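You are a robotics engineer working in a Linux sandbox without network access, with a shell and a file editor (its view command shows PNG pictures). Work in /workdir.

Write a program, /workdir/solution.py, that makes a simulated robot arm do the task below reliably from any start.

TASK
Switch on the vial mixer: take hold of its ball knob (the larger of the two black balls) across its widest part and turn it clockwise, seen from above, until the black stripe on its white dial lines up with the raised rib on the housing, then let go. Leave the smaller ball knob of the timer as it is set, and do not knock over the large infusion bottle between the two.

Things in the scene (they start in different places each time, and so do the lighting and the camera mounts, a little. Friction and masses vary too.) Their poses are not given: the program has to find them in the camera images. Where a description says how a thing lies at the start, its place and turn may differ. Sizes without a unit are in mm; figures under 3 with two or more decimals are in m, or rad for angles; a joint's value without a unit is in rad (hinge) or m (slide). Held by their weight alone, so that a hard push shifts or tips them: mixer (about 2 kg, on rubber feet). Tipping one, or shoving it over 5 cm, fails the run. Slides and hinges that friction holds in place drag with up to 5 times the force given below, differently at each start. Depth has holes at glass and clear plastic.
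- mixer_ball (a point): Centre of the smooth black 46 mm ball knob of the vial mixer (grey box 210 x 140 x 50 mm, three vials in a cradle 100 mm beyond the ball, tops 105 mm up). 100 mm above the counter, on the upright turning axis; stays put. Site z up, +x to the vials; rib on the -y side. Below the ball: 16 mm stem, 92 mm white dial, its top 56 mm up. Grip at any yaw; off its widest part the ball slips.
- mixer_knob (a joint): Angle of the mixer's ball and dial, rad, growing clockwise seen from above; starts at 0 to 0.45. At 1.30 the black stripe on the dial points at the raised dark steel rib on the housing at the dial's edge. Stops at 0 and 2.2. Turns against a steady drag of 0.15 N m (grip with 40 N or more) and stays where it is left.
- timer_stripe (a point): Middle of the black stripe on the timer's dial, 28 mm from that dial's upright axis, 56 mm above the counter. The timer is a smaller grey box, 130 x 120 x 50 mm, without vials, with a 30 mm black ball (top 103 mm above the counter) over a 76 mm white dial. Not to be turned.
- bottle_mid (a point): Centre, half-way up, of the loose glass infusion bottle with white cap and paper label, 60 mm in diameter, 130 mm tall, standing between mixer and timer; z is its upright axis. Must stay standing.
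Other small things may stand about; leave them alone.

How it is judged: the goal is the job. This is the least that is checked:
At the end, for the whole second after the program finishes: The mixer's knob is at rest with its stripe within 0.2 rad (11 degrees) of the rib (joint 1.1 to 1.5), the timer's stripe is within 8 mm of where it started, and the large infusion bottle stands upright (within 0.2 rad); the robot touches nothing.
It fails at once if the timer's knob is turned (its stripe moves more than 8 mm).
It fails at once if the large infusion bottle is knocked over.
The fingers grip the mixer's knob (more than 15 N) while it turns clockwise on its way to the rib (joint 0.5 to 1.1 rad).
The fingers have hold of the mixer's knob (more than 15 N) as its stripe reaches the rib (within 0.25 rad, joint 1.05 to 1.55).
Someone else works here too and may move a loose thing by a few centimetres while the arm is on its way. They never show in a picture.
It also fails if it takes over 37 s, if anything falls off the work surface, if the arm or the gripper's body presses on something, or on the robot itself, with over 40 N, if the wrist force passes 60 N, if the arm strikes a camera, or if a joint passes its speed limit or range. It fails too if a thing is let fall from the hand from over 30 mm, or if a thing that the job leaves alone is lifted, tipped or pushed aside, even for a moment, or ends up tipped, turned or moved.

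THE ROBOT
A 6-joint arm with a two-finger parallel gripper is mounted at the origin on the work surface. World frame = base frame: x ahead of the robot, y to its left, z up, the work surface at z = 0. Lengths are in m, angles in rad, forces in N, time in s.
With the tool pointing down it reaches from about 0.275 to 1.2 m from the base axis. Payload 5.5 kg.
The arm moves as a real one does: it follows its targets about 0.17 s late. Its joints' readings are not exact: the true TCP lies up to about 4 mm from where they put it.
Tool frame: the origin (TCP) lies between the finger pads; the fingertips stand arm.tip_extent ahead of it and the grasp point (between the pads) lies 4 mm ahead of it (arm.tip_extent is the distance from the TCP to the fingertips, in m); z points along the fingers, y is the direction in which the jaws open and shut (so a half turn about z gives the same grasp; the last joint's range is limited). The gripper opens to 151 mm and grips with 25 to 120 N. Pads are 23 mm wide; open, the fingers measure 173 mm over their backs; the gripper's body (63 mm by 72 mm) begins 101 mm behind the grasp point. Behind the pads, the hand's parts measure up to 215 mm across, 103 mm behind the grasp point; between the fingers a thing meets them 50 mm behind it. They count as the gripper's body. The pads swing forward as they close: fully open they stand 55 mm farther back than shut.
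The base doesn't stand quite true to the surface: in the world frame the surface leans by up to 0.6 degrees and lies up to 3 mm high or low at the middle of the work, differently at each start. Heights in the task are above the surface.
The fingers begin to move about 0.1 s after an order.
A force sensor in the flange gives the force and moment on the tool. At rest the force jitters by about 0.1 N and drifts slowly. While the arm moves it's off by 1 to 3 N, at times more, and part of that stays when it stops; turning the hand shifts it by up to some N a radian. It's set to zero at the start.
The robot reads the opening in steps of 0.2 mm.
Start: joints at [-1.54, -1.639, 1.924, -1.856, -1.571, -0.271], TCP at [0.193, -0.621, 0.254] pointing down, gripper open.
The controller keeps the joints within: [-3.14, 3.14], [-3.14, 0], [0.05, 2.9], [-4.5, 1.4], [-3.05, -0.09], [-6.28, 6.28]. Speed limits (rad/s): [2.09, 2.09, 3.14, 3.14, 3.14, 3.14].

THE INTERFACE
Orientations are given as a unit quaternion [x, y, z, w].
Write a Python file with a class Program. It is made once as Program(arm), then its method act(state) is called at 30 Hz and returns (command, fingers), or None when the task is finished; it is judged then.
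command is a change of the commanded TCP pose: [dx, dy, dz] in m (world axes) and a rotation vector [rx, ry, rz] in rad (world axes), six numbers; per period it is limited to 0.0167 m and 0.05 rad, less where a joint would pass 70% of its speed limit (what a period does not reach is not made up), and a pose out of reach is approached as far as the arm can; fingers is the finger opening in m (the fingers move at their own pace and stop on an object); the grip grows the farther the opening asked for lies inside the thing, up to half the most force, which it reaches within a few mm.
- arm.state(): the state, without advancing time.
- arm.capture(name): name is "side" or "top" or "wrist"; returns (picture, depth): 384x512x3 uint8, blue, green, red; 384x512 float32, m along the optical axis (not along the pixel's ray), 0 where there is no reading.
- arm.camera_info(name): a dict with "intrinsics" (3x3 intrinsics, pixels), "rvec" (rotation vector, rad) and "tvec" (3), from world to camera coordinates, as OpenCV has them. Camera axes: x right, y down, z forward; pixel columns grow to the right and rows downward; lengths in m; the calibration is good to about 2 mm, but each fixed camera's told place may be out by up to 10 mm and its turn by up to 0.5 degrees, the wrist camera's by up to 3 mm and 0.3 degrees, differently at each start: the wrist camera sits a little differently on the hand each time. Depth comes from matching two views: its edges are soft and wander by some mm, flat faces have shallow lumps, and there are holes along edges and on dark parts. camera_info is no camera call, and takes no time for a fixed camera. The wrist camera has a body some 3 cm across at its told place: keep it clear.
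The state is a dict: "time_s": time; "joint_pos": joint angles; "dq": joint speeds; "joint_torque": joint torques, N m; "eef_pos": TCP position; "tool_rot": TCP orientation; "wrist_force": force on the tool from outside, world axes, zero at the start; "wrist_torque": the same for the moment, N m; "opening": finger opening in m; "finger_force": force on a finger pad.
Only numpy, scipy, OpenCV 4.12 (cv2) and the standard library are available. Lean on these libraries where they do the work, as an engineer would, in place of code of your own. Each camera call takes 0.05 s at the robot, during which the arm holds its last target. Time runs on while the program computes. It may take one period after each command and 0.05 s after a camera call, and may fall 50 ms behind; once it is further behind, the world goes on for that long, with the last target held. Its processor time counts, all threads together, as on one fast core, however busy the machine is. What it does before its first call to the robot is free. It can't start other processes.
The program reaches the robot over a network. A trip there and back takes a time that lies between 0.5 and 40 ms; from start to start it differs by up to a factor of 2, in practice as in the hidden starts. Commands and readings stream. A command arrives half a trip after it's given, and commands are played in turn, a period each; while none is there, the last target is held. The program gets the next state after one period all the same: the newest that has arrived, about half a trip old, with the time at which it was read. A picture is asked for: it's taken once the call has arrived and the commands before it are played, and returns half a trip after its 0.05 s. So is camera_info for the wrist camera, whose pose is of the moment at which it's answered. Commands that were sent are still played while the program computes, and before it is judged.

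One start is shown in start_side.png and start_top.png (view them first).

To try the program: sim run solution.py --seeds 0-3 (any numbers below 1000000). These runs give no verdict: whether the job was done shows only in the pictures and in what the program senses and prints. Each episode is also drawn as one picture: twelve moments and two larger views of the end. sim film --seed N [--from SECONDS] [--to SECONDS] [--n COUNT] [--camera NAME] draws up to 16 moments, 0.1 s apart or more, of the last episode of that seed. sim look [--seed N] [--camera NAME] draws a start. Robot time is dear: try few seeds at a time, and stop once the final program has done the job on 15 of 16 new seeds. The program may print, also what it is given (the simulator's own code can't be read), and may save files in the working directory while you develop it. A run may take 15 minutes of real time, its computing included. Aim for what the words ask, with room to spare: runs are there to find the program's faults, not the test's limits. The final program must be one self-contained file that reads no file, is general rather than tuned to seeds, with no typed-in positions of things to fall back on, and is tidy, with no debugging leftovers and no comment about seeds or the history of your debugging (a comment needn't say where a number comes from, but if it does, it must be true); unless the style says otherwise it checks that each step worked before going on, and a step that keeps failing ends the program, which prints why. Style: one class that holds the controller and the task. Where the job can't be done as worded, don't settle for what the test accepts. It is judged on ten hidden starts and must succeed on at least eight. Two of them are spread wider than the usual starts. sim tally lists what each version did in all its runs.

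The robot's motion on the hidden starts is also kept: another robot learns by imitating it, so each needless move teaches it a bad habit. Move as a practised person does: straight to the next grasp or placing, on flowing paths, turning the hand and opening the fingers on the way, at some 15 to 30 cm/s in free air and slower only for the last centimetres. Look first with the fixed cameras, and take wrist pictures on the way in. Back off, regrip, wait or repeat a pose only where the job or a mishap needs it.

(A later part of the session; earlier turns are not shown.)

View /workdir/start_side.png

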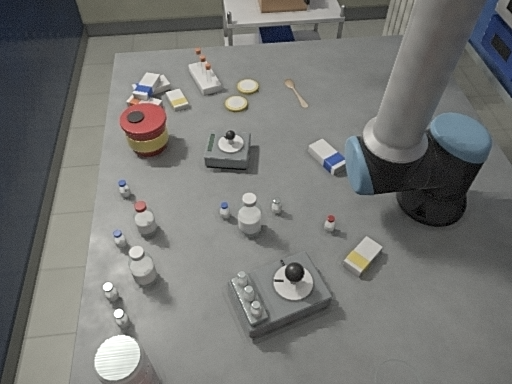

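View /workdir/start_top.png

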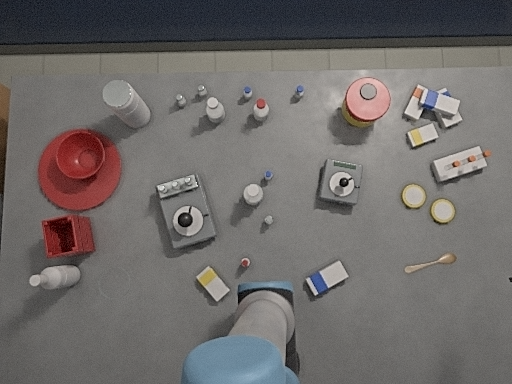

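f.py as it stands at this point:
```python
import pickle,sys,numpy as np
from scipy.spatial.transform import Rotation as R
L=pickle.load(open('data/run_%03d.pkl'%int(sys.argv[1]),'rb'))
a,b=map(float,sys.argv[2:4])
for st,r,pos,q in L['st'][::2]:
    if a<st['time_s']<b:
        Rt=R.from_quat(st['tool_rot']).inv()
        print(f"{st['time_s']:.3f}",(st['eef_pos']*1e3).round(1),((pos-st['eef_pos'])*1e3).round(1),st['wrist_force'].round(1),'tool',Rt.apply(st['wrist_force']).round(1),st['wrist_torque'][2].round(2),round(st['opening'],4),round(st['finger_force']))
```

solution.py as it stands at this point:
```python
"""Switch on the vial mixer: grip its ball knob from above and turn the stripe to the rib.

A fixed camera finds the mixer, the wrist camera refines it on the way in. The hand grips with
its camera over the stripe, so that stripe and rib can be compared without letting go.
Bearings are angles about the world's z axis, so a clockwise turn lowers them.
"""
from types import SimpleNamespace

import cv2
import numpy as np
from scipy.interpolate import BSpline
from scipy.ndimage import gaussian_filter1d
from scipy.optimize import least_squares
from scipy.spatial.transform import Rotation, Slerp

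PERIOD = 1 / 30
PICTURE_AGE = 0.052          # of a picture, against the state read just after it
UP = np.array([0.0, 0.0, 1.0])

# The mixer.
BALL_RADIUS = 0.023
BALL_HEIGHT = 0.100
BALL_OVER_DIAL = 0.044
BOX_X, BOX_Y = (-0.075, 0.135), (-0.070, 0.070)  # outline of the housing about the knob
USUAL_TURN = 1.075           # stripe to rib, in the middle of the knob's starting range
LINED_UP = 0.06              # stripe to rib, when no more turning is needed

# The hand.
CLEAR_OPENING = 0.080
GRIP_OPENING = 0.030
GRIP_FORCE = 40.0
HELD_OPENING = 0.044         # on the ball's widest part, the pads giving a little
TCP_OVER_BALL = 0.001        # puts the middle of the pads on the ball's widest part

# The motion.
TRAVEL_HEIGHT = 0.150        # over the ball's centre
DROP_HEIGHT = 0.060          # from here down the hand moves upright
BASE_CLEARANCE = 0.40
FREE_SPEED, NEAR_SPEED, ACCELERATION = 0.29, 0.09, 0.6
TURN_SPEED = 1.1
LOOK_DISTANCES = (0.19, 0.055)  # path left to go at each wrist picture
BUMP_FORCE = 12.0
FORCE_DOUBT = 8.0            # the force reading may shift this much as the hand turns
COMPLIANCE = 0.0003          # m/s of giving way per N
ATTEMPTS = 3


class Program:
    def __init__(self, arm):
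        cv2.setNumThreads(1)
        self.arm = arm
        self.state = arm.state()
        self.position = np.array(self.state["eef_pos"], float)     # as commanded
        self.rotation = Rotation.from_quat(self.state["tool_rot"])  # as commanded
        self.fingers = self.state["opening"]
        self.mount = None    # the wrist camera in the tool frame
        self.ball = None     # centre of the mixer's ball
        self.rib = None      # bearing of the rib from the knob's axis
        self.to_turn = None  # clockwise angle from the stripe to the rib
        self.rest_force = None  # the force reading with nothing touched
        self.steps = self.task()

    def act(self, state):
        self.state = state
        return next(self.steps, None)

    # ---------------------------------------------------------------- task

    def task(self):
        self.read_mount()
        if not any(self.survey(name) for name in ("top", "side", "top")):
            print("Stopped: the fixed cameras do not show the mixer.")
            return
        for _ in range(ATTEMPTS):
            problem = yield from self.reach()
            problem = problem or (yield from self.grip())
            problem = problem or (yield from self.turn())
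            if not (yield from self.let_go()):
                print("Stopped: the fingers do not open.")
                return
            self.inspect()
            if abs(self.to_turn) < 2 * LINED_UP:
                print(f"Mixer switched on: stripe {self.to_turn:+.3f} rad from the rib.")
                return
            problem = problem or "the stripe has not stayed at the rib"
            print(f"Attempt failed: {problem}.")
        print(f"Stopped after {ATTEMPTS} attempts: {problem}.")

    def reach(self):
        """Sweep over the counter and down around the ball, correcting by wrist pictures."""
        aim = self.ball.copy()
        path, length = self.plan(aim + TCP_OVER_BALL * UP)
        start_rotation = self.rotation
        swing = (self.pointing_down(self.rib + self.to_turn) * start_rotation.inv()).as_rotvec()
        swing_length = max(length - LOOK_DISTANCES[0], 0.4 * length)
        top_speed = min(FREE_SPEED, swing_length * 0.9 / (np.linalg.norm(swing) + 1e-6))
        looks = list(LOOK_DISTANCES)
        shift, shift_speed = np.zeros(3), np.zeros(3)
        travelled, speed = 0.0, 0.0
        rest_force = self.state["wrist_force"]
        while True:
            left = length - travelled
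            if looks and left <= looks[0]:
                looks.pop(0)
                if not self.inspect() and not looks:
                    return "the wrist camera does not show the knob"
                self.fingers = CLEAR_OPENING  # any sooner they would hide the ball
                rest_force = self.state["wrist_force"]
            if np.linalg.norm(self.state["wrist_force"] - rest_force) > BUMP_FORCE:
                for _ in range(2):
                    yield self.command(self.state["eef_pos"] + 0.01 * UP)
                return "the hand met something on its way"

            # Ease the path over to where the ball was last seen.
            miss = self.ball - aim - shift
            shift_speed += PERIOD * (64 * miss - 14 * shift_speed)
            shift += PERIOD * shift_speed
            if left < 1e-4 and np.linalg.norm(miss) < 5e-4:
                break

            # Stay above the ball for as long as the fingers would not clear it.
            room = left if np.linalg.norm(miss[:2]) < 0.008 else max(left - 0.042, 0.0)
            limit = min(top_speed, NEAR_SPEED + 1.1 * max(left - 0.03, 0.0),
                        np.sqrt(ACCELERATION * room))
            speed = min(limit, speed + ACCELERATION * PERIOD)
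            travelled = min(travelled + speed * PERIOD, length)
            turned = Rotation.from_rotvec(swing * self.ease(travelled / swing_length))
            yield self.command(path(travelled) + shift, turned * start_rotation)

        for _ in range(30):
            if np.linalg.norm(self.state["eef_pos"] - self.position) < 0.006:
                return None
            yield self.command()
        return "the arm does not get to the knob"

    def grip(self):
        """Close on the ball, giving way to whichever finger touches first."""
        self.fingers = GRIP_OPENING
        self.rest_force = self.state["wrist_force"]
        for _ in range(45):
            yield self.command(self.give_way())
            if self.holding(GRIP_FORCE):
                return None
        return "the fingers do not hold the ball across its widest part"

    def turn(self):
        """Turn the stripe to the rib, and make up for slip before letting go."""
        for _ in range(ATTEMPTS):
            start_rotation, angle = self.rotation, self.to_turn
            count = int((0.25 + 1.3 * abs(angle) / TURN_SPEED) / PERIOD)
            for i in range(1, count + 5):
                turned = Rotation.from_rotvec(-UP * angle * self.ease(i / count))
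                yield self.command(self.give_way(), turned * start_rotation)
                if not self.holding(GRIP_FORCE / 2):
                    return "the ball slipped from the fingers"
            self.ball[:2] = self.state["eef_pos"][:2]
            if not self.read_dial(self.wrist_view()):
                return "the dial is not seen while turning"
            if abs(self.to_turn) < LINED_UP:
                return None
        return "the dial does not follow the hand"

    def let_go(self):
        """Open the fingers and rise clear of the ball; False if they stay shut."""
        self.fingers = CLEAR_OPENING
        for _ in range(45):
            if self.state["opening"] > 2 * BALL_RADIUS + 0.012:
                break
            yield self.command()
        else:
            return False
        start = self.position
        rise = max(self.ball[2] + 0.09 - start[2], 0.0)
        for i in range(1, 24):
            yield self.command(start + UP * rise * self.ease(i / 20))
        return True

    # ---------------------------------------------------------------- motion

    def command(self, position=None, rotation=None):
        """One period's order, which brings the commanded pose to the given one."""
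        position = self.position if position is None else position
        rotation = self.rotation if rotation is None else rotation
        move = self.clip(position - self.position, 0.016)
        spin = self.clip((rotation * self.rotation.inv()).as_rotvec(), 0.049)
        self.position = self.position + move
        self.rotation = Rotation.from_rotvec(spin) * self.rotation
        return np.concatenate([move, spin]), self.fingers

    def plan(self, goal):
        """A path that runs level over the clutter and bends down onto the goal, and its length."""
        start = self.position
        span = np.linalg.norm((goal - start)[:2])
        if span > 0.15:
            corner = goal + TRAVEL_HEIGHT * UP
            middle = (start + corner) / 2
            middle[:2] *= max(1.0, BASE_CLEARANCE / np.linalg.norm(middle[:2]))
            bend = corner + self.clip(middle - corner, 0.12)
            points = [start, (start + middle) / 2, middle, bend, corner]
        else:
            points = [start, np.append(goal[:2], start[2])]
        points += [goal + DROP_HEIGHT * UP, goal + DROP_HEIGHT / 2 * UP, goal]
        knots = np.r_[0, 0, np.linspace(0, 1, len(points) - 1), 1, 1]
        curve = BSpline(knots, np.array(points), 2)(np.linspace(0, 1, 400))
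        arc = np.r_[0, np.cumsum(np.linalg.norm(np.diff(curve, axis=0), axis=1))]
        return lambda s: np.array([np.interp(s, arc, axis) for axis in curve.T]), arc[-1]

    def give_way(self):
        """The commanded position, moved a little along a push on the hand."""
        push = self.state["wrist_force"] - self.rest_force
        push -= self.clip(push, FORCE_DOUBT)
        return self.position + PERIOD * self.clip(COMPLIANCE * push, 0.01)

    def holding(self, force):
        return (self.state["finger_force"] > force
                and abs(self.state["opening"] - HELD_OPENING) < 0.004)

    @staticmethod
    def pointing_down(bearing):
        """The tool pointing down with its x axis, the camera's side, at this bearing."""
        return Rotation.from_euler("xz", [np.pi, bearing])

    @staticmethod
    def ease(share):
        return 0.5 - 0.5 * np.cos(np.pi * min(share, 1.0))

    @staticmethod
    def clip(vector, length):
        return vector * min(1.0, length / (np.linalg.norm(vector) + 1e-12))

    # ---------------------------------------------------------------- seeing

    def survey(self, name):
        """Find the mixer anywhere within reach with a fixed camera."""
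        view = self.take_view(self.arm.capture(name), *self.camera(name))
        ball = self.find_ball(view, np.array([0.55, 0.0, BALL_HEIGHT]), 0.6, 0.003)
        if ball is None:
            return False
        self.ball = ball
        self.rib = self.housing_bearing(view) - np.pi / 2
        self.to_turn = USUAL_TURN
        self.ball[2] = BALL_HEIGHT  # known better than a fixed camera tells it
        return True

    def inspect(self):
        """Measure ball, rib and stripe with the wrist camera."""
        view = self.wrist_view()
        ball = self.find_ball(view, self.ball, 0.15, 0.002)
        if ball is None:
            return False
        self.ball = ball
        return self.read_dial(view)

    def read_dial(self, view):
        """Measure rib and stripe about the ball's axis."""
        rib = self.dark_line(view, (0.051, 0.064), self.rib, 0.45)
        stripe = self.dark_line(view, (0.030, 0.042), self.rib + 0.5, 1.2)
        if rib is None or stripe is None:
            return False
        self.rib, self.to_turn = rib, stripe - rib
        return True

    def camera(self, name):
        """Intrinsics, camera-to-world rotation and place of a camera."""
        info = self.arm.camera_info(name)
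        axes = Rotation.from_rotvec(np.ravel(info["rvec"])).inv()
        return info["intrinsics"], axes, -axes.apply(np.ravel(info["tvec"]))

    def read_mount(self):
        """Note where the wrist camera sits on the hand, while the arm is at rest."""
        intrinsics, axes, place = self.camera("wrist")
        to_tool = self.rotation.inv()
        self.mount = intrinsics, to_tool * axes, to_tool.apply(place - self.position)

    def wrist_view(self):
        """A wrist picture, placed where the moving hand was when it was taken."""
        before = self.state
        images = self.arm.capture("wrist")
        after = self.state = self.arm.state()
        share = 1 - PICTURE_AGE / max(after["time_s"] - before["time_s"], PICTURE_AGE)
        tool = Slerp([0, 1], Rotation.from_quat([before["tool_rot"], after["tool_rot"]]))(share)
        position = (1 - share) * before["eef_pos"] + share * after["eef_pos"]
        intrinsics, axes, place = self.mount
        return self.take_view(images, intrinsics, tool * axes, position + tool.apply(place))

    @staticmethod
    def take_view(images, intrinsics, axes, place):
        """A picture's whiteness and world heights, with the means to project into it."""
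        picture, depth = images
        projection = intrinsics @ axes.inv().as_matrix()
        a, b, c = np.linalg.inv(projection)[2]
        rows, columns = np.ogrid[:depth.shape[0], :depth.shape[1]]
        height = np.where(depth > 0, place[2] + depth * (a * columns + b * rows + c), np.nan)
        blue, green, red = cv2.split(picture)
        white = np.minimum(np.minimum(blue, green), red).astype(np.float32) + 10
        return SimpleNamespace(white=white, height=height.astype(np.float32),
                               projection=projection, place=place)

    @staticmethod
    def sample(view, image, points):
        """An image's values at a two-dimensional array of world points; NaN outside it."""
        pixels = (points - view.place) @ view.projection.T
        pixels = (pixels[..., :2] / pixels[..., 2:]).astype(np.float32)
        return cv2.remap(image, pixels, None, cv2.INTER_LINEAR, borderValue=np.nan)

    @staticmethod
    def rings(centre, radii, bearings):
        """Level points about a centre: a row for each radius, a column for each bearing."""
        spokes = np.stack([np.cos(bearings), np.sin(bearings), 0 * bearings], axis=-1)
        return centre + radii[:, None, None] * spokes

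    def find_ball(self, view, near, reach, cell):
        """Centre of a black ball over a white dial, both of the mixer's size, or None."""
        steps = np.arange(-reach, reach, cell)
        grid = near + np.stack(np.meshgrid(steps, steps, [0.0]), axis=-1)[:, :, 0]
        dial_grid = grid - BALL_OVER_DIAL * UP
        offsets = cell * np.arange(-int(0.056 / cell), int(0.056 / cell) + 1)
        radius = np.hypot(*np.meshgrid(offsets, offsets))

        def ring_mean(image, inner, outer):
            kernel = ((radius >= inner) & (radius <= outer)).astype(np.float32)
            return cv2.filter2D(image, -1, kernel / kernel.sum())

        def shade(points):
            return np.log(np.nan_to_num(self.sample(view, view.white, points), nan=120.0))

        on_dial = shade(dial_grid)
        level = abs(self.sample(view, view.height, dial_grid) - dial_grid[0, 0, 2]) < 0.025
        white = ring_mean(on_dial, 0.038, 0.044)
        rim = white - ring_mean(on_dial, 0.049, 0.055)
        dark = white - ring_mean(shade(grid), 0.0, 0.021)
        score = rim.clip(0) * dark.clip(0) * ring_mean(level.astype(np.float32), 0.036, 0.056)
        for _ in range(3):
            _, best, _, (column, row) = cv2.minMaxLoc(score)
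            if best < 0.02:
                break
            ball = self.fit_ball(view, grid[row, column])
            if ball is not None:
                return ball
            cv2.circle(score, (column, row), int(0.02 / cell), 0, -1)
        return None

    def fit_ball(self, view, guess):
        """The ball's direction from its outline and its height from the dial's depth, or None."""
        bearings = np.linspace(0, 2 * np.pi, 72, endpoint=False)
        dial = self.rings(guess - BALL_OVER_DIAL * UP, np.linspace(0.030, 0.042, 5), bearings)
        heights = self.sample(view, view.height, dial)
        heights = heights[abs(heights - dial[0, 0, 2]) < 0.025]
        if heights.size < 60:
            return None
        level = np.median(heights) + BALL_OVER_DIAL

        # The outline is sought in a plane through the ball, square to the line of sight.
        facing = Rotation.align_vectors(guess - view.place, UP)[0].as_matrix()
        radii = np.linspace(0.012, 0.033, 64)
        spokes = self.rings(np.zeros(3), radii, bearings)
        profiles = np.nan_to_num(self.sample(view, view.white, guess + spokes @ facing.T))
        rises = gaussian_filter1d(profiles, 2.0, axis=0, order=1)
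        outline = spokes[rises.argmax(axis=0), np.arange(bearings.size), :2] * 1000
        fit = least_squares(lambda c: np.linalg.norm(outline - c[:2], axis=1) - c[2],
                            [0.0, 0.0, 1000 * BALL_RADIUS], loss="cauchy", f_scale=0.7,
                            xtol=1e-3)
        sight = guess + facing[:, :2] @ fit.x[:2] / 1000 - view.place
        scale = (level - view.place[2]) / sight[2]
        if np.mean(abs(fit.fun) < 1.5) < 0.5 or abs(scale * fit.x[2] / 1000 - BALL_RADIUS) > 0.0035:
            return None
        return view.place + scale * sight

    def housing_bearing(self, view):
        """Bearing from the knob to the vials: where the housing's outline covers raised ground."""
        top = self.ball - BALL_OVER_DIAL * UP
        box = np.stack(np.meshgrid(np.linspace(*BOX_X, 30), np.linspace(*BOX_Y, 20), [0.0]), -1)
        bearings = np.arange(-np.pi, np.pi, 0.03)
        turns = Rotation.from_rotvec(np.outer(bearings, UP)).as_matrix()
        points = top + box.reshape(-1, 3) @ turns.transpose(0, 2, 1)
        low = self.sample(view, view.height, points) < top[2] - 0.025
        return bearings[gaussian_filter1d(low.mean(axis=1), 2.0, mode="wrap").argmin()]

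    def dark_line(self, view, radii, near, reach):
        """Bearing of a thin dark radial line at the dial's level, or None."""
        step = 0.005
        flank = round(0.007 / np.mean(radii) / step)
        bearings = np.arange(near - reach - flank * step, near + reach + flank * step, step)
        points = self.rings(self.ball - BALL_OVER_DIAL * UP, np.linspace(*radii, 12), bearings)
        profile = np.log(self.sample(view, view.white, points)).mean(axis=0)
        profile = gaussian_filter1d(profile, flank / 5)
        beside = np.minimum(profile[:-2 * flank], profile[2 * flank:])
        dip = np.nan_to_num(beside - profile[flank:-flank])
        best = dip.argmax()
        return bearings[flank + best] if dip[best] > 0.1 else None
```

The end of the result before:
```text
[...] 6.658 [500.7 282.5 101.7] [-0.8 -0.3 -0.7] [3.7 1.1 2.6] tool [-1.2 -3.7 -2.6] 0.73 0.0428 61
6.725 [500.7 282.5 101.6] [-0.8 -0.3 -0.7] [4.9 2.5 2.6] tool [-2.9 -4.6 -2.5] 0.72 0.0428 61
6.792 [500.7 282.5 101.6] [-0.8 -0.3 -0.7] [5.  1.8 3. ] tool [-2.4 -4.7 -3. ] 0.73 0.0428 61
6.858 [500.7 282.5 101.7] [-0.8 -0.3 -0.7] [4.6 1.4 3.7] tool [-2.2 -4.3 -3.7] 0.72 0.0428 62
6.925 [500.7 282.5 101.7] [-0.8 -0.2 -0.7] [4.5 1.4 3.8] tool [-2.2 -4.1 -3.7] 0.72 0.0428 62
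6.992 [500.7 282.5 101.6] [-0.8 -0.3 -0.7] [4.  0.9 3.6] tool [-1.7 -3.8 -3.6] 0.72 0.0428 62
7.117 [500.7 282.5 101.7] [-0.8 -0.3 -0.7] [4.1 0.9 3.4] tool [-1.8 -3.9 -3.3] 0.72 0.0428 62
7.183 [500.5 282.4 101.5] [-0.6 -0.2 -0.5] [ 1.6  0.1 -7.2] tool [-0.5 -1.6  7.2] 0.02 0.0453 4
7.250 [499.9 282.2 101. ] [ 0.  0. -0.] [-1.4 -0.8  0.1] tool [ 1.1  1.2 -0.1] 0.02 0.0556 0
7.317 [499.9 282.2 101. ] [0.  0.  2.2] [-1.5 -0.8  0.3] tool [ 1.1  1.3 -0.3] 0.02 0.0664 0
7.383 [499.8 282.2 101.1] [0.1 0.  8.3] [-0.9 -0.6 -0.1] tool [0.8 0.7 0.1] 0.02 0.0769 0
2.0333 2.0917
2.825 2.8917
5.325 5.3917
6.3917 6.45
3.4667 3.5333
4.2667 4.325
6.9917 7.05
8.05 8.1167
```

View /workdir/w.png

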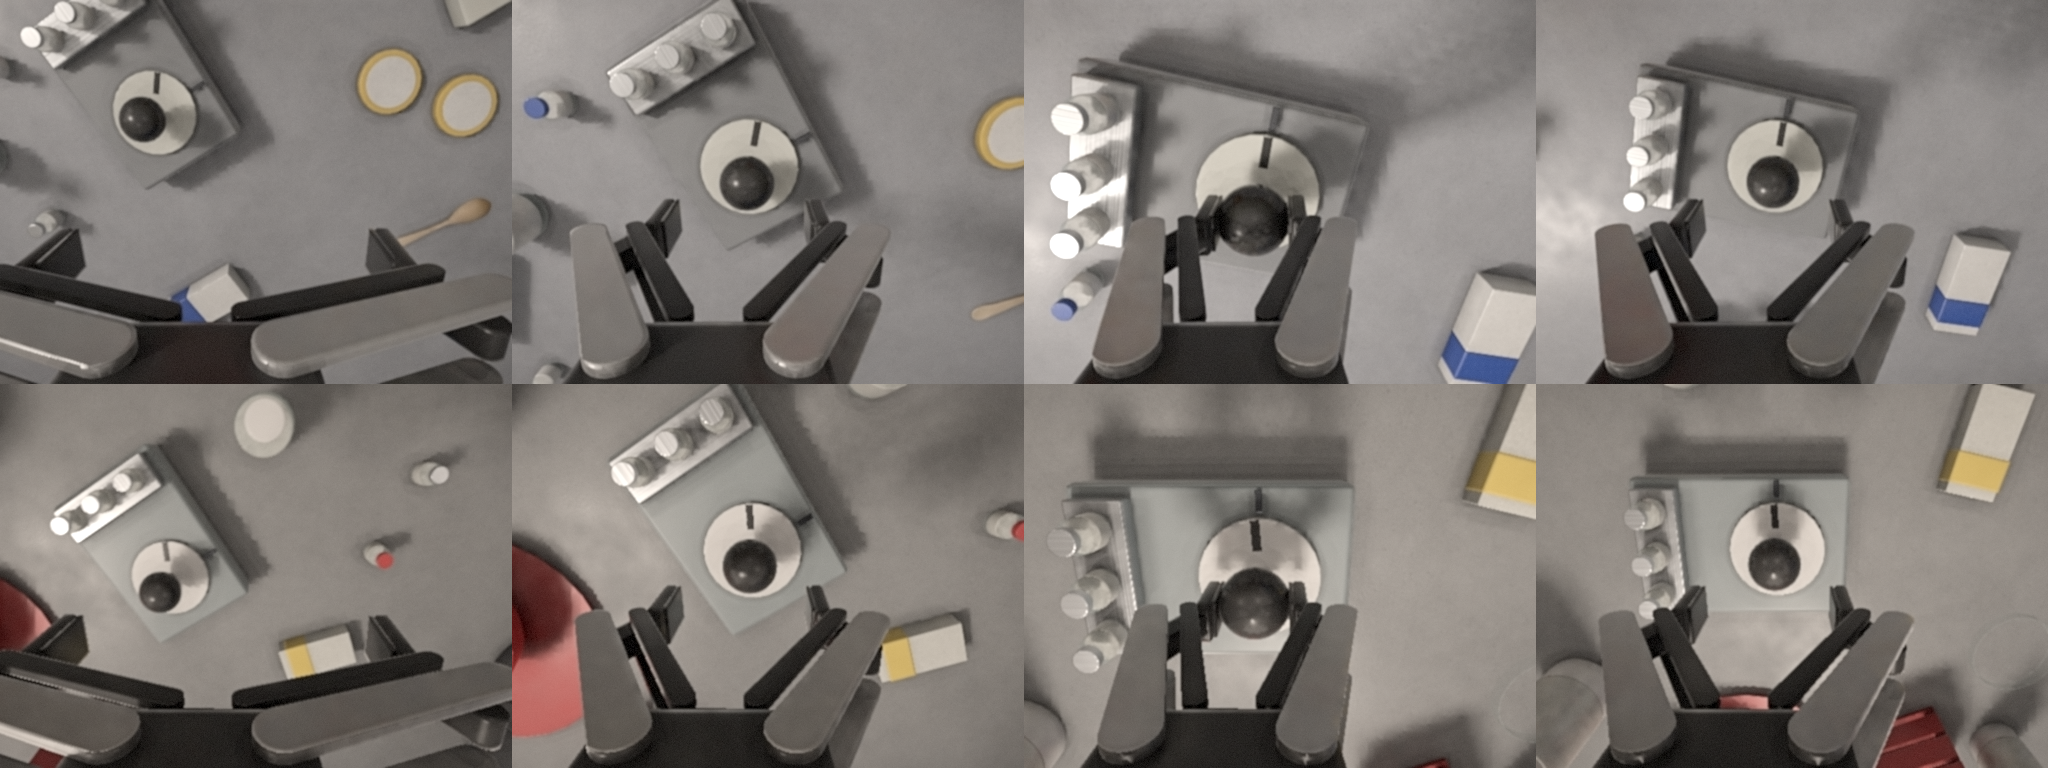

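```bash
cd /workdir; python3 - <<'E'
s=open('solution.py').read()
def rep(a,b):
    global s
    assert s.count(a)==1,a
    s=s.replace(a,b)
rep("BALL_OVER_DIAL = 0.044\n","BALL_OVER_DIAL = 0.044\nBALL_OVER_RIB = 0.039\n")
rep("""        rib = self.dark_line(view, (0.051, 0.064), self.rib, 0.45)
        stripe = self.dark_line(view, (0.030, 0.042), self.rib + 0.5, 1.2)
        if rib is None or stripe is None:
            return False
        self.rib, self.to_turn = rib, stripe - rib
        return True
""","""        rib = self.dark_line(view, BALL_OVER_RIB, (0.051, 0.064), self.rib, 0.45)
        stripe = self.dark_line(view, BALL_OVER_DIAL, (0.030, 0.042), self.rib + 0.5, 1.2)
        if stripe is None:
            return False
        if rib is not None:  # glare may hide the steel rib; its last bearing then stands
            self.rib = rib
        self.to_turn = stripe - self.rib
        return True
""")
rep("def dark_line(self, view, radii","def dark_line(self, view, below_ball, radii")
rep("line at the dial's level, or None","line about the knob's axis, or None")
rep("self.rings(self.ball - BALL_OVER_DIAL * UP, np.linspace(*radii","self.rings(self.ball - below_ball * UP, np.linspace(*radii")
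rep("""    def give_way(self):
        \"\"\"The commanded position, moved a little along a push on the hand.\"\"\"
        push = self.state["wrist_force"] - self.rest_force
        push -= self.clip(push, FORCE_DOUBT)
""","""    def give_way(self, lean=0.0):
        \"\"\"The commanded position, nudged to ease a side load and to press down with `lean`.\"\"\"
        push = self.state["wrist_force"] - self.rest_force - lean * UP
        push[:2] -= self.clip(push[:2], FORCE_DOUBT)
        push[2] *= 0.5
""")
rep("self.command(self.give_way(), turned","self.command(self.give_way(LEAN_FORCE), turned")
rep("BUMP_FORCE = 12.0\n","BUMP_FORCE = 12.0\nLEAN_FORCE = 10.0            # keeps the housing from turning with a stiff knob\n")
rep("""            yield self.command(self.give_way())
""","""            lean = LEAN_FORCE if self.state["finger_force"] > 5 else 0.0
            yield self.command(self.give_way(lean))
""")
rep("def give_way(self, lean=0.0)","def give_way(self, lean)")
rep("looks = list(LOOK_DISTANCES)","looks = [distance for distance in LOOK_DISTANCES if distance < length]")
open('solution.py','w').write(s)
E
cat > mk.sh <<'E'
sed 's/^        best = dip.argmax()$/&; print("   dip %.2f 2nd %.2f"%(dip[best],np.r_[0,dip[abs(np.arange(len(dip))-best)>flank]].max()),end="")/' solution.py | cat - dbg_tail.py > dev.py
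E
sh mk.sh; sim run dev.py --seeds 2,5,6,7,8,11 || true
```

```text
seed 2: ran (9.91 s, 0.07 s of it while the program computed)
  peaks (forces smoothed over 0.04 s; joint_speed as a share of its limit): {'wrist_N': 20.07, 'joint_speed': 0.37}
  printed:
    top True [0.51262266 0.28142742 0.1       ] -1.8023889803847086
       dip 0.24 2nd 0.00   dip 0.51 2nd 0.01t=3.53 ok=True ball=[500.2 285.1  98.8] tcp-ball=[-14.2 -86.1 152.9] rib=-1.722 turn=1.040 op=0.1509 ff=0
       dip 0.62 2nd 0.00   dip 0.89 2nd 0.02t=4.33 ok=True ball=[500.1 282.   99.2] tcp-ball=[ 0.6  2.9 68.5] rib=-1.707 turn=1.030 op=0.0799 ff=0
       dip 0.35 2nd 0.05   dip 1.03 2nd 0.00t=7.05 ok=True ball=[501.5 282.5  99.2] tcp-ball=[0.  0.  2.3] rib=-1.817 turn=0.070 op=0.0428 ff=61
       dip 0.38 2nd 0.05   dip 1.05 2nd 0.00t=7.55 ok=True ball=[501.7 282.5  99.2] tcp-ball=[ 0.  -0.   2.3] rib=-1.817 turn=-0.000 op=0.0428 ff=61
       dip 0.40 2nd 0.00   dip 1.09 2nd 0.00t=8.61 ok=True ball=[499.  282.9  98.8] tcp-ball=[ 1.4 -0.7 87.4] rib=-1.787 turn=0.005 op=0.0799 ff=0
    Mixer switched on: stripe +0.005 rad from the rib.
    saved 8 peak Tz 0.75
seed 5: ran (7.63 s, 0.07 s of it while the program computed)
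  peaks (forces smoothed over 0.04 s; joint_speed as a share of its limit): {'wrist_N': 25.92, 'joint_speed': 0.35}
  printed:
    top True [ 0.44106355 -0.2991746   0.1       ] -1.9823889803847075
       dip 0.33 2nd 0.01   dip 0.86 2nd 0.01t=1.63 ok=True ball=[ 443.2 -297.2   91.8] tcp-ball=[-54.  -70.3 159.9] rib=-1.952 turn=1.155 op=0.1509 ff=0
       dip 0.50 2nd 0.00   dip 0.98 2nd 0.00t=2.43 ok=True ball=[ 442.2 -299.4   90.9] tcp-ball=[ 1.   1.9 68.9] rib=-1.927 turn=1.125 op=0.0799 ff=0
       dip 0.38 2nd 0.01   dip 1.16 2nd 0.03t=5.27 ok=True ball=[ 442.  -299.1   90.9] tcp-ball=[-0.   0.   2.2] rib=-2.022 turn=0.035 op=0.0431 ff=60
       dip 0.49 2nd 0.00   dip 0.94 2nd 0.01t=6.33 ok=True ball=[ 439.6 -298.1   92.1] tcp-ball=[ 2.9 -1.1 86.1] rib=-1.982 turn=0.060 op=0.0799 ff=0
    Mixer switched on: stripe +0.060 rad from the rib.
    saved 5 peak Tz 0.28
seed 6: ran (9.34 s, 0.07 s of it while the program computed)
  peaks (forces smoothed over 0.04 s; joint_speed as a share of its limit): {'wrist_N': 24.53, 'joint_speed': 0.37}
  printed:
    top True [0.49817233 0.20500891 0.1       ] -1.292388980384712
       dip 0.34 2nd 0.01   dip 0.89 2nd 0.00t=3.26 ok=True ball=[497.  205.1 104. ] tcp-ball=[-28.8 -84.2 147.6] rib=-1.257 turn=1.260 op=0.1509 ff=0
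       dip 0.40 2nd 0.01   dip 0.94 2nd 0.00t=4.05 ok=True ball=[498.2 205.  103.9] tcp-ball=[-1.  -0.1 69. ] rib=-1.222 turn=1.220 op=0.0799 ff=0
       dip 0.43 2nd 0.00   dip 1.04 2nd 0.01t=6.97 ok=True ball=[498.7 206.2 103.9] tcp-ball=[0.  0.  2.3] rib=-1.317 turn=0.035 op=0.0426 ff=61
       dip 0.40 2nd 0.00   dip 0.98 2nd 0.00t=8.04 ok=True ball=[496.3 205.6 104.1] tcp-ball=[ 2.1  0.  87.2] rib=-1.272 turn=0.040 op=0.0799 ff=0
    Mixer switched on: stripe +0.040 rad from the rib.
    saved 7 peak Tz 0.40
seed 7: ran (8.22 s, 0.07 s of it while the program computed)
  peaks (forces smoothed over 0.04 s; joint_speed as a share of its limit): {'wrist_N': 17.85, 'joint_speed': 0.36}
  printed:
    top True [ 0.45348439 -0.31412851  0.1       ] -1.7123889803847092
       dip 0.43 2nd 0.00   dip 0.87 2nd 0.00t=1.63 ok=True ball=[ 449.9 -309.7   98.7] tcp-ball=[-49.  -67.4 152.9] rib=-1.702 turn=1.245 op=0.1509 ff=0
       dip 0.54 2nd 0.00   dip 0.99 2nd 0.00t=2.43 ok=True ball=[ 449.8 -311.7   97.4] tcp-ball=[ 0.1  1.7 67.4] rib=-1.677 turn=1.220 op=0.0799 ff=0
       dip 0.48 2nd 0.00   dip 0.87 2nd 0.03t=5.37 ok=True ball=[ 450.2 -311.7   97.4] tcp-ball=[0.  0.  1.7] rib=-1.767 turn=0.070 op=0.0428 ff=61
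       dip 0.48 2nd 0.00   dip 0.89 2nd 0.02t=5.86 ok=True ball=[ 450.2 -311.7   97.4] tcp-ball=[ 0.  -0.   1.7] rib=-1.777 turn=0.010 op=0.0428 ff=61
       dip 0.49 2nd 0.00   dip 0.92 2nd 0.01t=6.92 ok=True ball=[ 449.  -311.2   98. ] tcp-ball=[ 1.  -0.6 86.4] rib=-1.752 turn=-0.005 op=0.0799 ff=0
    Mixer switched on: stripe -0.005 rad from the rib.
    saved 6 peak Tz 0.80
seed 8: ran (9.75 s, 0.06 s of it while the program computed)
  peaks (forces smoothed over 0.04 s; joint_speed as a share of its limit): {'wrist_N': 16.84, 'joint_speed': 0.35}
  printed:
    top True [0.57615914 0.14907465 0.1       ] -1.2623889803847121
       dip 0.48 2nd 0.00   dip 0.79 2nd 0.00t=3.17 ok=True ball=[572.6 158.3  95.9] tcp-ball=[-34.9 -88.5 155.6] rib=-1.207 turn=1.220 op=0.1509 ff=0
       dip 0.57 2nd 0.00   dip 0.92 2nd 0.00t=3.98 ok=True ball=[572.9 156.9  95.7] tcp-ball=[-0.2  1.1 67.9] rib=-1.172 turn=1.185 op=0.0799 ff=0
       dip 0.50 2nd 0.00   dip 1.00 2nd 0.01t=6.87 ok=True ball=[573.7 157.5  95.7] tcp-ball=[ 0.  -0.   1.7] rib=-1.242 turn=0.075 op=0.0431 ff=61
       dip 0.49 2nd 0.01   dip 1.00 2nd 0.00t=7.39 ok=True ball=[573.8 157.5  95.7] tcp-ball=[ 0.  -0.   1.6] rib=-1.247 turn=-0.000 op=0.0431 ff=61
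       dip 0.51 2nd 0.01   dip 1.00 2nd 0.00t=8.45 ok=True ball=[572.6 157.5  96.3] tcp-ball=[ 0.6 -0.5 86.4] rib=-1.237 turn=-0.010 op=0.0799 ff=0
    Mixer switched on: stripe -0.010 rad from the rib.
    saved 10 peak Tz 0.56
seed 11: ran (9.38 s, 0.05 s of it while the program computed)
  peaks (forces smoothed over 0.04 s; joint_speed as a share of its limit): {'wrist_N': 19.5, 'joint_speed': 0.36}
  printed:
    top True [0.55392675 0.21864435 0.1       ] -2.2823889803847055
       dip 0.39 2nd 0.00   dip 0.68 2nd 0.00t=3.38 ok=True ball=[560.5 226.9  93.1] tcp-ball=[-38.  -83.7 158.4] rib=-2.222 turn=1.165 op=0.1509 ff=0
       dip 0.45 2nd 0.01   dip 1.11 2nd 0.00t=4.17 ok=True ball=[559.7 221.6  93.8] tcp-ball=[ 0.6  5.  66.1] rib=-2.227 turn=1.170 op=0.0799 ff=0
       dip 0.43 2nd 0.00   dip 1.00 2nd 0.00t=7.03 ok=True ball=[562.1 221.4  93.8] tcp-ball=[ 0.  -0.   2.4] rib=-2.332 turn=0.055 op=0.0428 ff=61
       dip 0.46 2nd 0.00   dip 1.01 2nd 0.00t=8.08 ok=True ball=[559.9 224.   93.4] tcp-ball=[ 0.3 -2.2 87.5] rib=-2.277 turn=0.060 op=0.0799 ff=0
    Mixer switched on: stripe +0.060 rad from the rib.
    saved 9 peak Tz 0.53
seed 2 drawn, picture: /workdir/pics/film_23_2.png
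seed 5 drawn, picture: /workdir/pics/film_23_5.png
seed 6 drawn, picture: /workdir/pics/film_23_6.png
seed 7 drawn, picture: /workdir/pics/film_23_7.png
seed 8 drawn, picture: /workdir/pics/film_23_8.png
seed 11 drawn, picture: /workdir/pics/film_23_11.png
6 run
```

```bash
cd /workdir; cat > t3.py <<'E'
import pickle,sys,numpy as np,solution as S,cv2
class A:
    def capture(s,n): return s.q[1]
    def state(s): return s.q[3]
tiles=[]
for n in range(1,11):
  L=pickle.load(open('data/run_%03d.pkl'%n,'rb'))
  p=S.Program.__new__(S.Program); p.mount=L['mount']; p.arm=A()
  W=list(zip([q for q in L['pics'] if q[0]=='wrist'],L['insp']))
  res=[];row=[]
  for q,i in (W[0],W[1],W[-1]):
    p.arm.q=q;p.state=q[2];v=p.wrist_view();p.ball=i[1]
    res.append([p.dark_line(v,h,(.051,.064),i[2],.45) for h in(.039,.044,.047,.050,.053)])
    g=np.stack(np.meshgrid(np.linspace(-.08,.08,320),np.linspace(.08,-.08,320),[-.044]),-1)[:,:,0]+p.ball
    im=np.nan_to_num(p.sample(v,v.white,g)).clip(0,255).astype('u1'); cv2.circle(im,(160,160),92,255,1); row.append(im)
  res=np.array(res); print(n,(res[0]-res[2]).round(3),(res[1]-res[2]).round(3),'Tz %.2f'%max(abs(x[0]['wrist_torque'][2]) for x in L['st']))
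  tiles.append(np.vstack(row))
cv2.imwrite('z.png',np.hstack(tiles[4:]))
E
python3 t3.py
```

View /workdir/z.png

```text
1 [-0.005  0.     0.005  0.005  0.01 ] [0.055 0.035 0.02  0.01  0.   ] Tz 0.64
2 [0.005 0.005 0.005 0.005 0.005] [ 0.055  0.03   0.015 -0.005 -0.02 ] Tz 0.44
3 [ 0.025  0.015  0.01   0.    -0.005] [ 0.045  0.03   0.015  0.005 -0.005] Tz 0.76
4 [0.08  0.06  0.04  0.03  0.015] [0.095 0.07  0.055 0.04  0.025] Tz 0.75
5 [ 0.03   0.015  0.005 -0.005 -0.01 ] [ 0.055  0.035  0.02   0.    -0.01 ] Tz 0.28
6 [0.05  0.035 0.03  0.02  0.01 ] [0.075 0.05  0.03  0.015 0.   ] Tz 0.80
7 [ 0.015  0.005  0.    -0.005 -0.01 ] [ 0.05   0.02   0.005 -0.01  -0.025] Tz 0.40
8 [ 0.065  0.04   0.025  0.01  -0.005] [0.08  0.05  0.04  0.02  0.005] Tz 0.75
9 [ 0.055  0.035  0.015  0.    -0.02 ] [ 0.05   0.03   0.015 -0.005 -0.02 ] Tz 0.53
10 [0.03  0.02  0.015 0.005 0.005] [ 0.065  0.04   0.025  0.    -0.015] Tz 0.56
```

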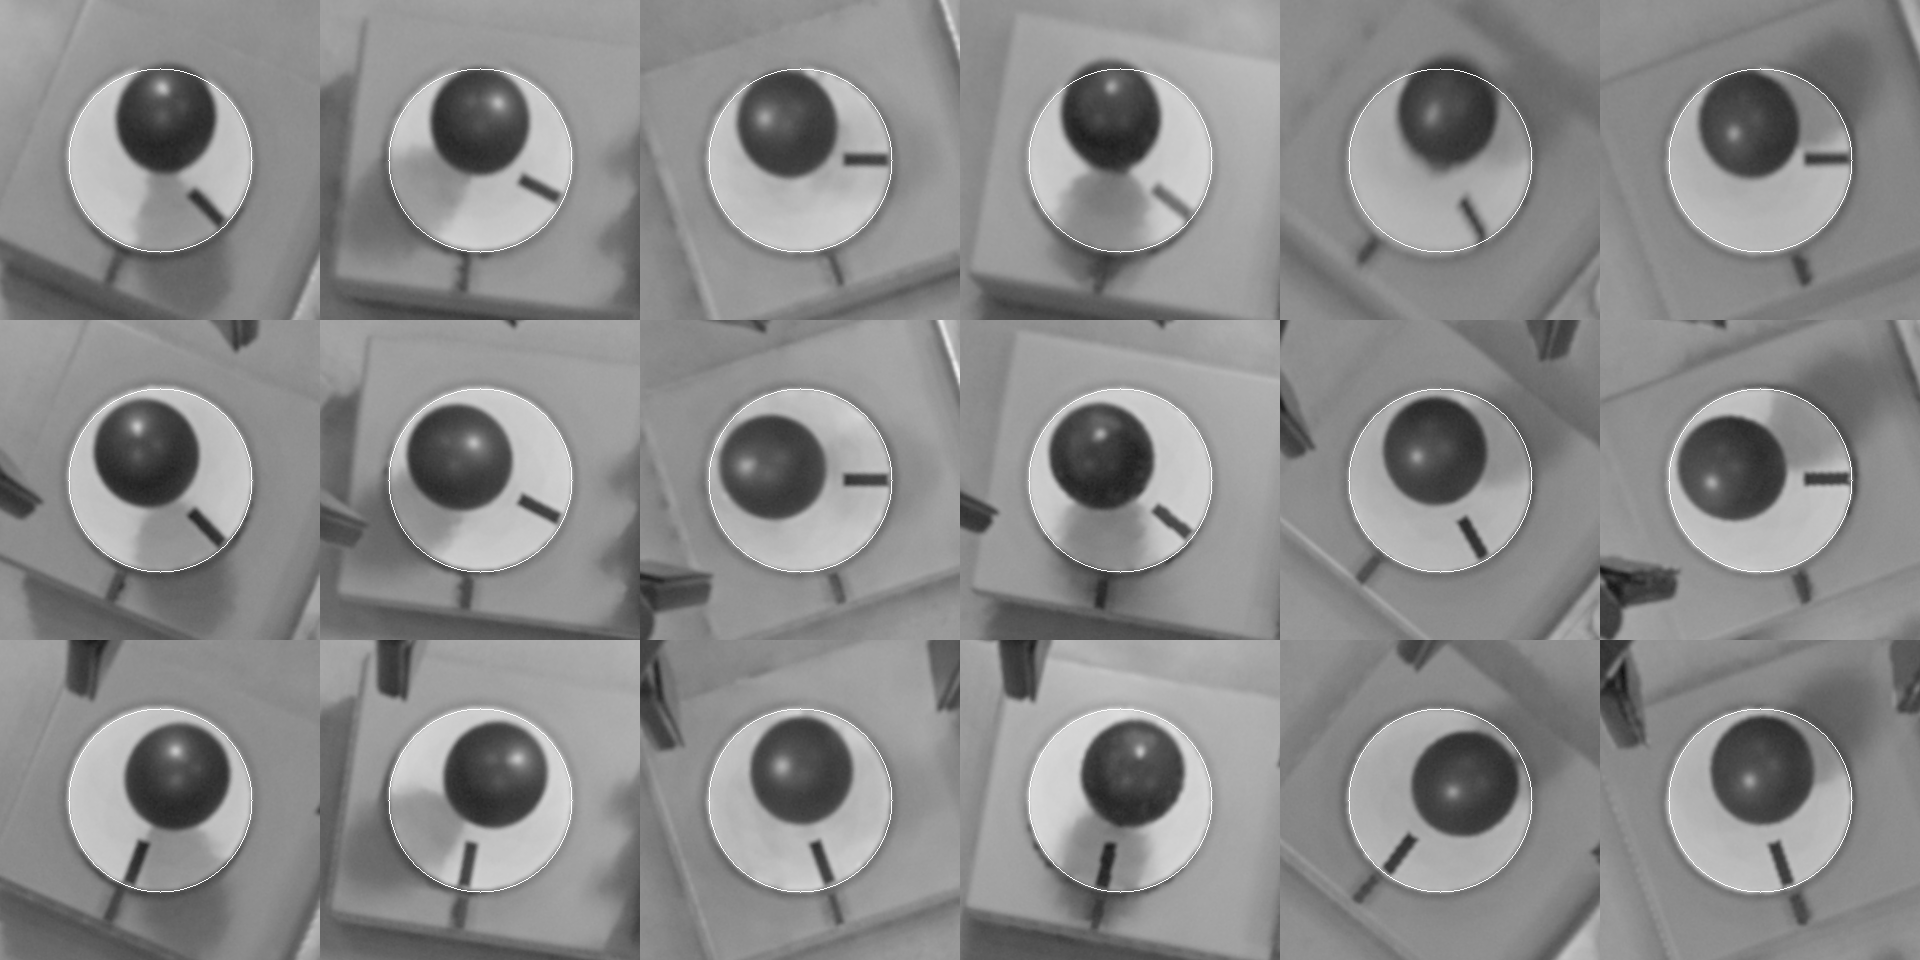

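```bash
cd /workdir; sed -i 's/^BALL_OVER_RIB = 0.039/BALL_OVER_RIB = 0.050/' solution.py; sh mk.sh
cat dev.py - > inj1.py <<'E'
B2=Program
class Program(B2):
    n=0
    def inspect(s):
        ok=super().inspect(); s.n+=1
        if s.n==1: s.ball=s.ball+[0.03,-0.025,0]
        return ok
E
cat dev.py - > inj2.py <<'E'
B2=Program
class Program(B2):
    done=False
    def holding(s,f):
        if not s.done and f<30:
            s.k=getattr(s,'k',0)+1
            if s.k==25: s.done=True; return False
        return super().holding(f)
E
sim run inj1.py --seeds 12; sim run inj2.py --seeds 13; python3 f.py 11 2.0 6 | cut -c1-70
```

```text
seed 12: ran (7.93 s, 0.05 s of it while the program computed)
  peaks (forces smoothed over 0.04 s; joint_speed as a share of its limit): {'wrist_N': 22.16, 'joint_speed': 0.34}
  printed:
    top True [ 0.40268177 -0.16697589  0.1       ] -2.1623889803847063
       dip 0.53 2nd 0.00   dip 0.99 2nd 0.00t=1.95 ok=True ball=[ 404.2 -172.3  103.3] tcp-ball=[-35.4 -70.3 148.2] rib=-2.137 turn=0.885 op=0.1509 ff=0
       dip 0.56 2nd 0.01   dip 1.13 2nd 0.04t=2.75 ok=True ball=[ 403.7 -174.7  102.2] tcp-ball=[ 29.6 -22.   67.5] rib=-2.142 turn=0.885 op=0.0799 ff=0
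       dip 0.54 2nd 0.00   dip 1.06 2nd 0.00t=5.58 ok=True ball=[ 403.5 -174.6  102.2] tcp-ball=[-0.  -0.   2.1] rib=-2.167 turn=-0.000 op=0.0426 ff=60
       dip 0.48 2nd 0.00   dip 1.08 2nd 0.00t=6.63 ok=True ball=[ 402.4 -173.8  102.8] tcp-ball=[ 1.5 -0.9 86.5] rib=-2.137 turn=-0.000 op=0.0799 ff=0
    Mixer switched on: stripe -0.000 rad from the rib.
    saved 11 peak Tz 0.22
seed 12 drawn, picture: /workdir/pics/film_24_12.png
1 run
seed 13: ran (10.22 s, 0.06 s of it while the program computed)
  peaks (forces smoothed over 0.04 s; joint_speed as a share of its limit): {'wrist_N': 26.12, 'joint_speed': 0.34}
  printed:
    top True [ 0.48269093 -0.28701081  0.1       ] -1.7123889803847092
       dip 0.27 2nd 0.00   dip 0.63 2nd 0.02t=1.74 ok=True ball=[ 467.7 -295.3   99.6] tcp-ball=[-40.4 -56.6 152. ] rib=-1.702 turn=0.945 op=0.1509 ff=0
       dip 0.36 2nd 0.00   dip 0.74 2nd 0.02t=2.54 ok=True ball=[ 468.3 -294.9   98.5] tcp-ball=[-0.2 -0.3 67.6] rib=-1.707 turn=0.950 op=0.0799 ff=0
       dip 0.31 2nd 0.00   dip 0.83 2nd 0.01t=5.50 ok=True ball=[ 465.6 -295.7   99.4] tcp-ball=[ 3.1  0.8 86.3] rib=-1.702 turn=0.375 op=0.0799 ff=0
    Attempt failed: the ball slipped from the fingers.
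       dip 0.31 2nd 0.00   dip 0.82 2nd 0.01t=5.92 ok=True ball=[ 465.6 -295.6   99.6] tcp-ball=[ 0.3 -0.1 67.5] rib=-1.702 turn=0.375 op=0.0799 ff=0
       dip 0.34 2nd 0.00   dip 0.84 2nd 0.00t=7.86 ok=True ball=[ 466.7 -295.8   99.6] tcp-ball=[ 0.  -0.   2.7] rib=-1.767 turn=-0.005 op=0.0426 ff=60
       dip 0.30 2nd 0.00   dip 0.83 2nd 0.00t=8.92 ok=True ball=[ 463.  -295.2   99.3] tcp-ball=[ 3.  -0.5 87.4] rib=-1.702 turn=0.005 op=0.0799 ff=0
    Mixer switched on: stripe +0.005 rad from the rib.
    saved 12 peak Tz 0.70
seed 13 drawn, picture: /workdir/pics/film_25_13.png
1 run
2.050 [ 377.4 -224.6  251.3] [28.7 25.6 -5.8] [-0.4  0.5  0.7] tool [-
2.117 [ 385.1 -215.6  250.4] [ 31.9  21.4 -13. ] [-0.9  1.2 -0.3] tool
2.183 [ 395.3 -208.   248. ] [ 29.2  16.  -21.6] [-0.   0.3  1.1] tool
2.250 [ 405.8 -201.8  243. ] [ 22.9   9.4 -28.5] [0.4 0.6 0.6] tool [-
2.317 [ 414.9 -197.5  235.2] [ 16.    3.4 -32.1] [ 0.3 -0.3  0.4] tool
2.383 [ 421.7 -195.3  225.3] [ 10.4  -0.1 -33. ] [1.5 0.2 0.1] tool [ 
2.450 [ 426.3 -194.7  214.5] [  6.6  -1.5 -32.2] [-0.2 -0.2 -1.2] tool
2.517 [ 429.3 -195.   203.7] [  4.1  -1.6 -30.7] [ 0.1 -1.6  0.4] tool
2.583 [ 431.2 -195.6  193.2] [  2.5  -1.3 -28.8] [-0.2 -0.2  0.5] tool
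2.650 [ 432.3 -196.1  183.3] [  1.5  -1.  -27. ] [-0.7  0.5 -0.2] tool
2.783 [ 433.4 -196.8  166. ] [ -4.7   3.5 -14.7] [-1.1 -0.2 -1.8] tool
2.850 [ 433.1 -196.6  160.6] [-11.2   8.4 -12.9] [ 0.6 -0.2 -0.4] tool
2.917 [ 430.8 -194.9  156. ] [-14.8  11.1 -10.3] [ 0.8 -0.4 -0.4] tool
2.983 [ 426.6 -191.8  152.1] [-14.8  11.1  -6.7] [-0.1 -0.8 -0.4] tool
3.050 [ 421.5 -188.   149. ] [-12.7   9.4  -3.7] [-0.2  0.3 -1.1] tool
3.117 [ 416.8 -184.4  147.2] [-9.8  7.3 -4. ] [-0.8 -0.1 -0.2] tool [-
3.183 [ 413.  -181.6  146.1] [-7.3  5.4 -7.6] [-1.1 -0.4  0.5] tool [-
3.250 [ 410.1 -179.4  144.6] [ -5.2   3.8 -12.4] [-0.7  0.1  0.5] tool
3.317 [ 408.  -177.9  141.6] [ -3.6   2.7 -15.4] [-0.5  0.1  1. ] tool
3.383 [ 406.6 -176.8  137.2] [ -2.4   1.8 -17. ] [-0.2  0.2 -0.1] tool
3.450 [ 405.6 -176.1  131.8] [ -1.6   1.2 -17.6] [-0.7 -0.4  0.8] tool
3.517 [ 404.9 -175.6  126.2] [ -1.    0.8 -17. ] [-1.3  0.4  0.3] tool
3.583 [ 404.5 -175.3  120.4] [ -0.6   0.5 -14.8] [-0.6 -0.1 -0.5] tool
3.650 [ 404.2 -175.   114.9] [ -0.4   0.3 -11.5] [-0.3 -0.1  0.8] tool
3.717 [ 404.  -174.9  110.3] [-0.2  0.1 -7.1] [-0.4  0.  -0.6] tool [-
3.783 [ 403.8 -174.7  107. ] [-0.  -0.  -3.8] [-1.2 -0.5 -0.6] tool [-
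3.850 [ 403.7 -174.7  105. ] [ 0.1 -0.1 -1.8] [-0.7  0.4 -0.9] tool [-
3.917 [ 403.7 -174.7  104.1] [ 0.1 -0.1 -0.9] [-0.6  0.3 -0.7] tool [-
3.983 [ 403.7 -174.7  103.7] [ 0.  -0.  -0.4] [-0.7  0.1 -0.2] tool [-
4.050 [ 403.7 -174.7  103.4] [ 0.  -0.  -0.2] [-1.   0.3 -0.2] tool [-
4.117 [ 404.5 -174.8  103.9] [-0.6  0.2 -0.6] [-7.4 11.8 24.3] tool [-
4.183 [ 404.4 -174.8  104.1] [-0.6  0.2 -0.6] [-4.2  9.6 19.5] tool [-
4.250 [ 404.4 -174.7  104.1] [-0.6  0.2 -0.5] [-3.4  9.5 18. ] tool [-
4.317 [ 404.4 -174.7  104.1] [-0.6  0.2 -0.5] [-2.9  8.7 15.7] tool [ 
4.383 [ 404.4 -174.7  104.1] [-0.6  0.2 -0.5] [-1.8  7.2 14. ] tool [ 
4.450 [ 404.3 -174.7  104.2] [-0.5  0.1 -0.5] [-1.8  6.1 13.1] tool [ 
4.517 [ 404.3 -174.7  104.2] [-0.5  0.1 -0.5] [-1.7  5.3 11.7] tool [ 
4.583 [ 404.3 -174.7  104.2] [-0.5  0.1 -0.5] [-1.6  4.6 10.7] tool [ 
4.650 [ 404.2 -174.7  104.2] [-0.4  0.1 -0.5] [-2.4  4.6  9.9] tool [-
4.717 [ 404.2 -174.7  104.2] [-0.4  0.2 -0.5] [-2.4  3.9  9.7] tool [-
4.783 [ 404.1 -174.7  104.2] [-0.3  0.2 -0.5] [-2.6  4.6 10.4] tool [ 
4.850 [ 404.1 -174.7  104.2] [-0.3  0.2 -0.4] [-4.4  3.6 11.2] tool [ 
4.917 [ 404.  -174.7  104.2] [-0.2  0.2 -0.4] [-4.9  4.4 11.3] tool [ 
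4.983 [ 403.9 -174.7  104.2] [-0.1  0.2 -0.4] [-5.8  4.3 11.5] tool [ 
5.050 [ 403.9 -174.7  104.2] [-0.1  0.2 -0.3] [-7.2  4.8 12.7] tool [ 
5.117 [ 403.8 -174.7  104.2] [-0.   0.2 -0.3] [-8.6  3.9 12.8] tool [ 
5.183 [ 403.8 -174.7  104.2] [-0.   0.2 -0.3] [-9.5  5.3 12.7] tool [ 
5.250 [ 403.7 -174.7  104.2] [ 0.   0.2 -0.2] [-8.7  4.9 12.9] tool [ 
5.317 [ 403.7 -174.7  104.2] [ 0.   0.2 -0.2] [-9.5  4.9 12.2] tool [ 
5.383 [ 403.6 -174.7  104.2] [ 0.1  0.2 -0.2] [-9.   4.7 11.7] tool [ 
5.450 [ 403.6 -174.7  104.3] [ 0.1  0.2 -0.2] [-8.7  3.7 10.4] tool [ 
5.517 [ 403.5 -174.6  104.3] [ 0.1  0.2 -0.2] [-8.1  3.4 10. ] tool [ 
5.642 [ 403.5 -174.6  104.3] [ 0.1  0.2 -0.2] [-7.4  3.1  8.4] tool [-
5.708 [ 403.5 -174.5  104.1] [ 0.2  0.1 -0.1] [-0.4  1.  -8.2] tool [-
5.775 [ 403.6 -174.4  104. ] [ 0.1 -0.1  0.1] [-0.6  1.1  0.1] tool [-
5.842 [ 403.6 -174.4  104.1] [ 0.  -0.   2.2] [-0.4  1.   0.2] tool [-
5.908 [ 403.6 -174.4  104.2] [ 0.  -0.   8.3] [-0.4  1.  -0.4] tool [-
5.975 [ 403.5 -174.3  105.4] [ 0.1 -0.1 16.9] [ 0.1  1.3 -0.9] tool [-
```

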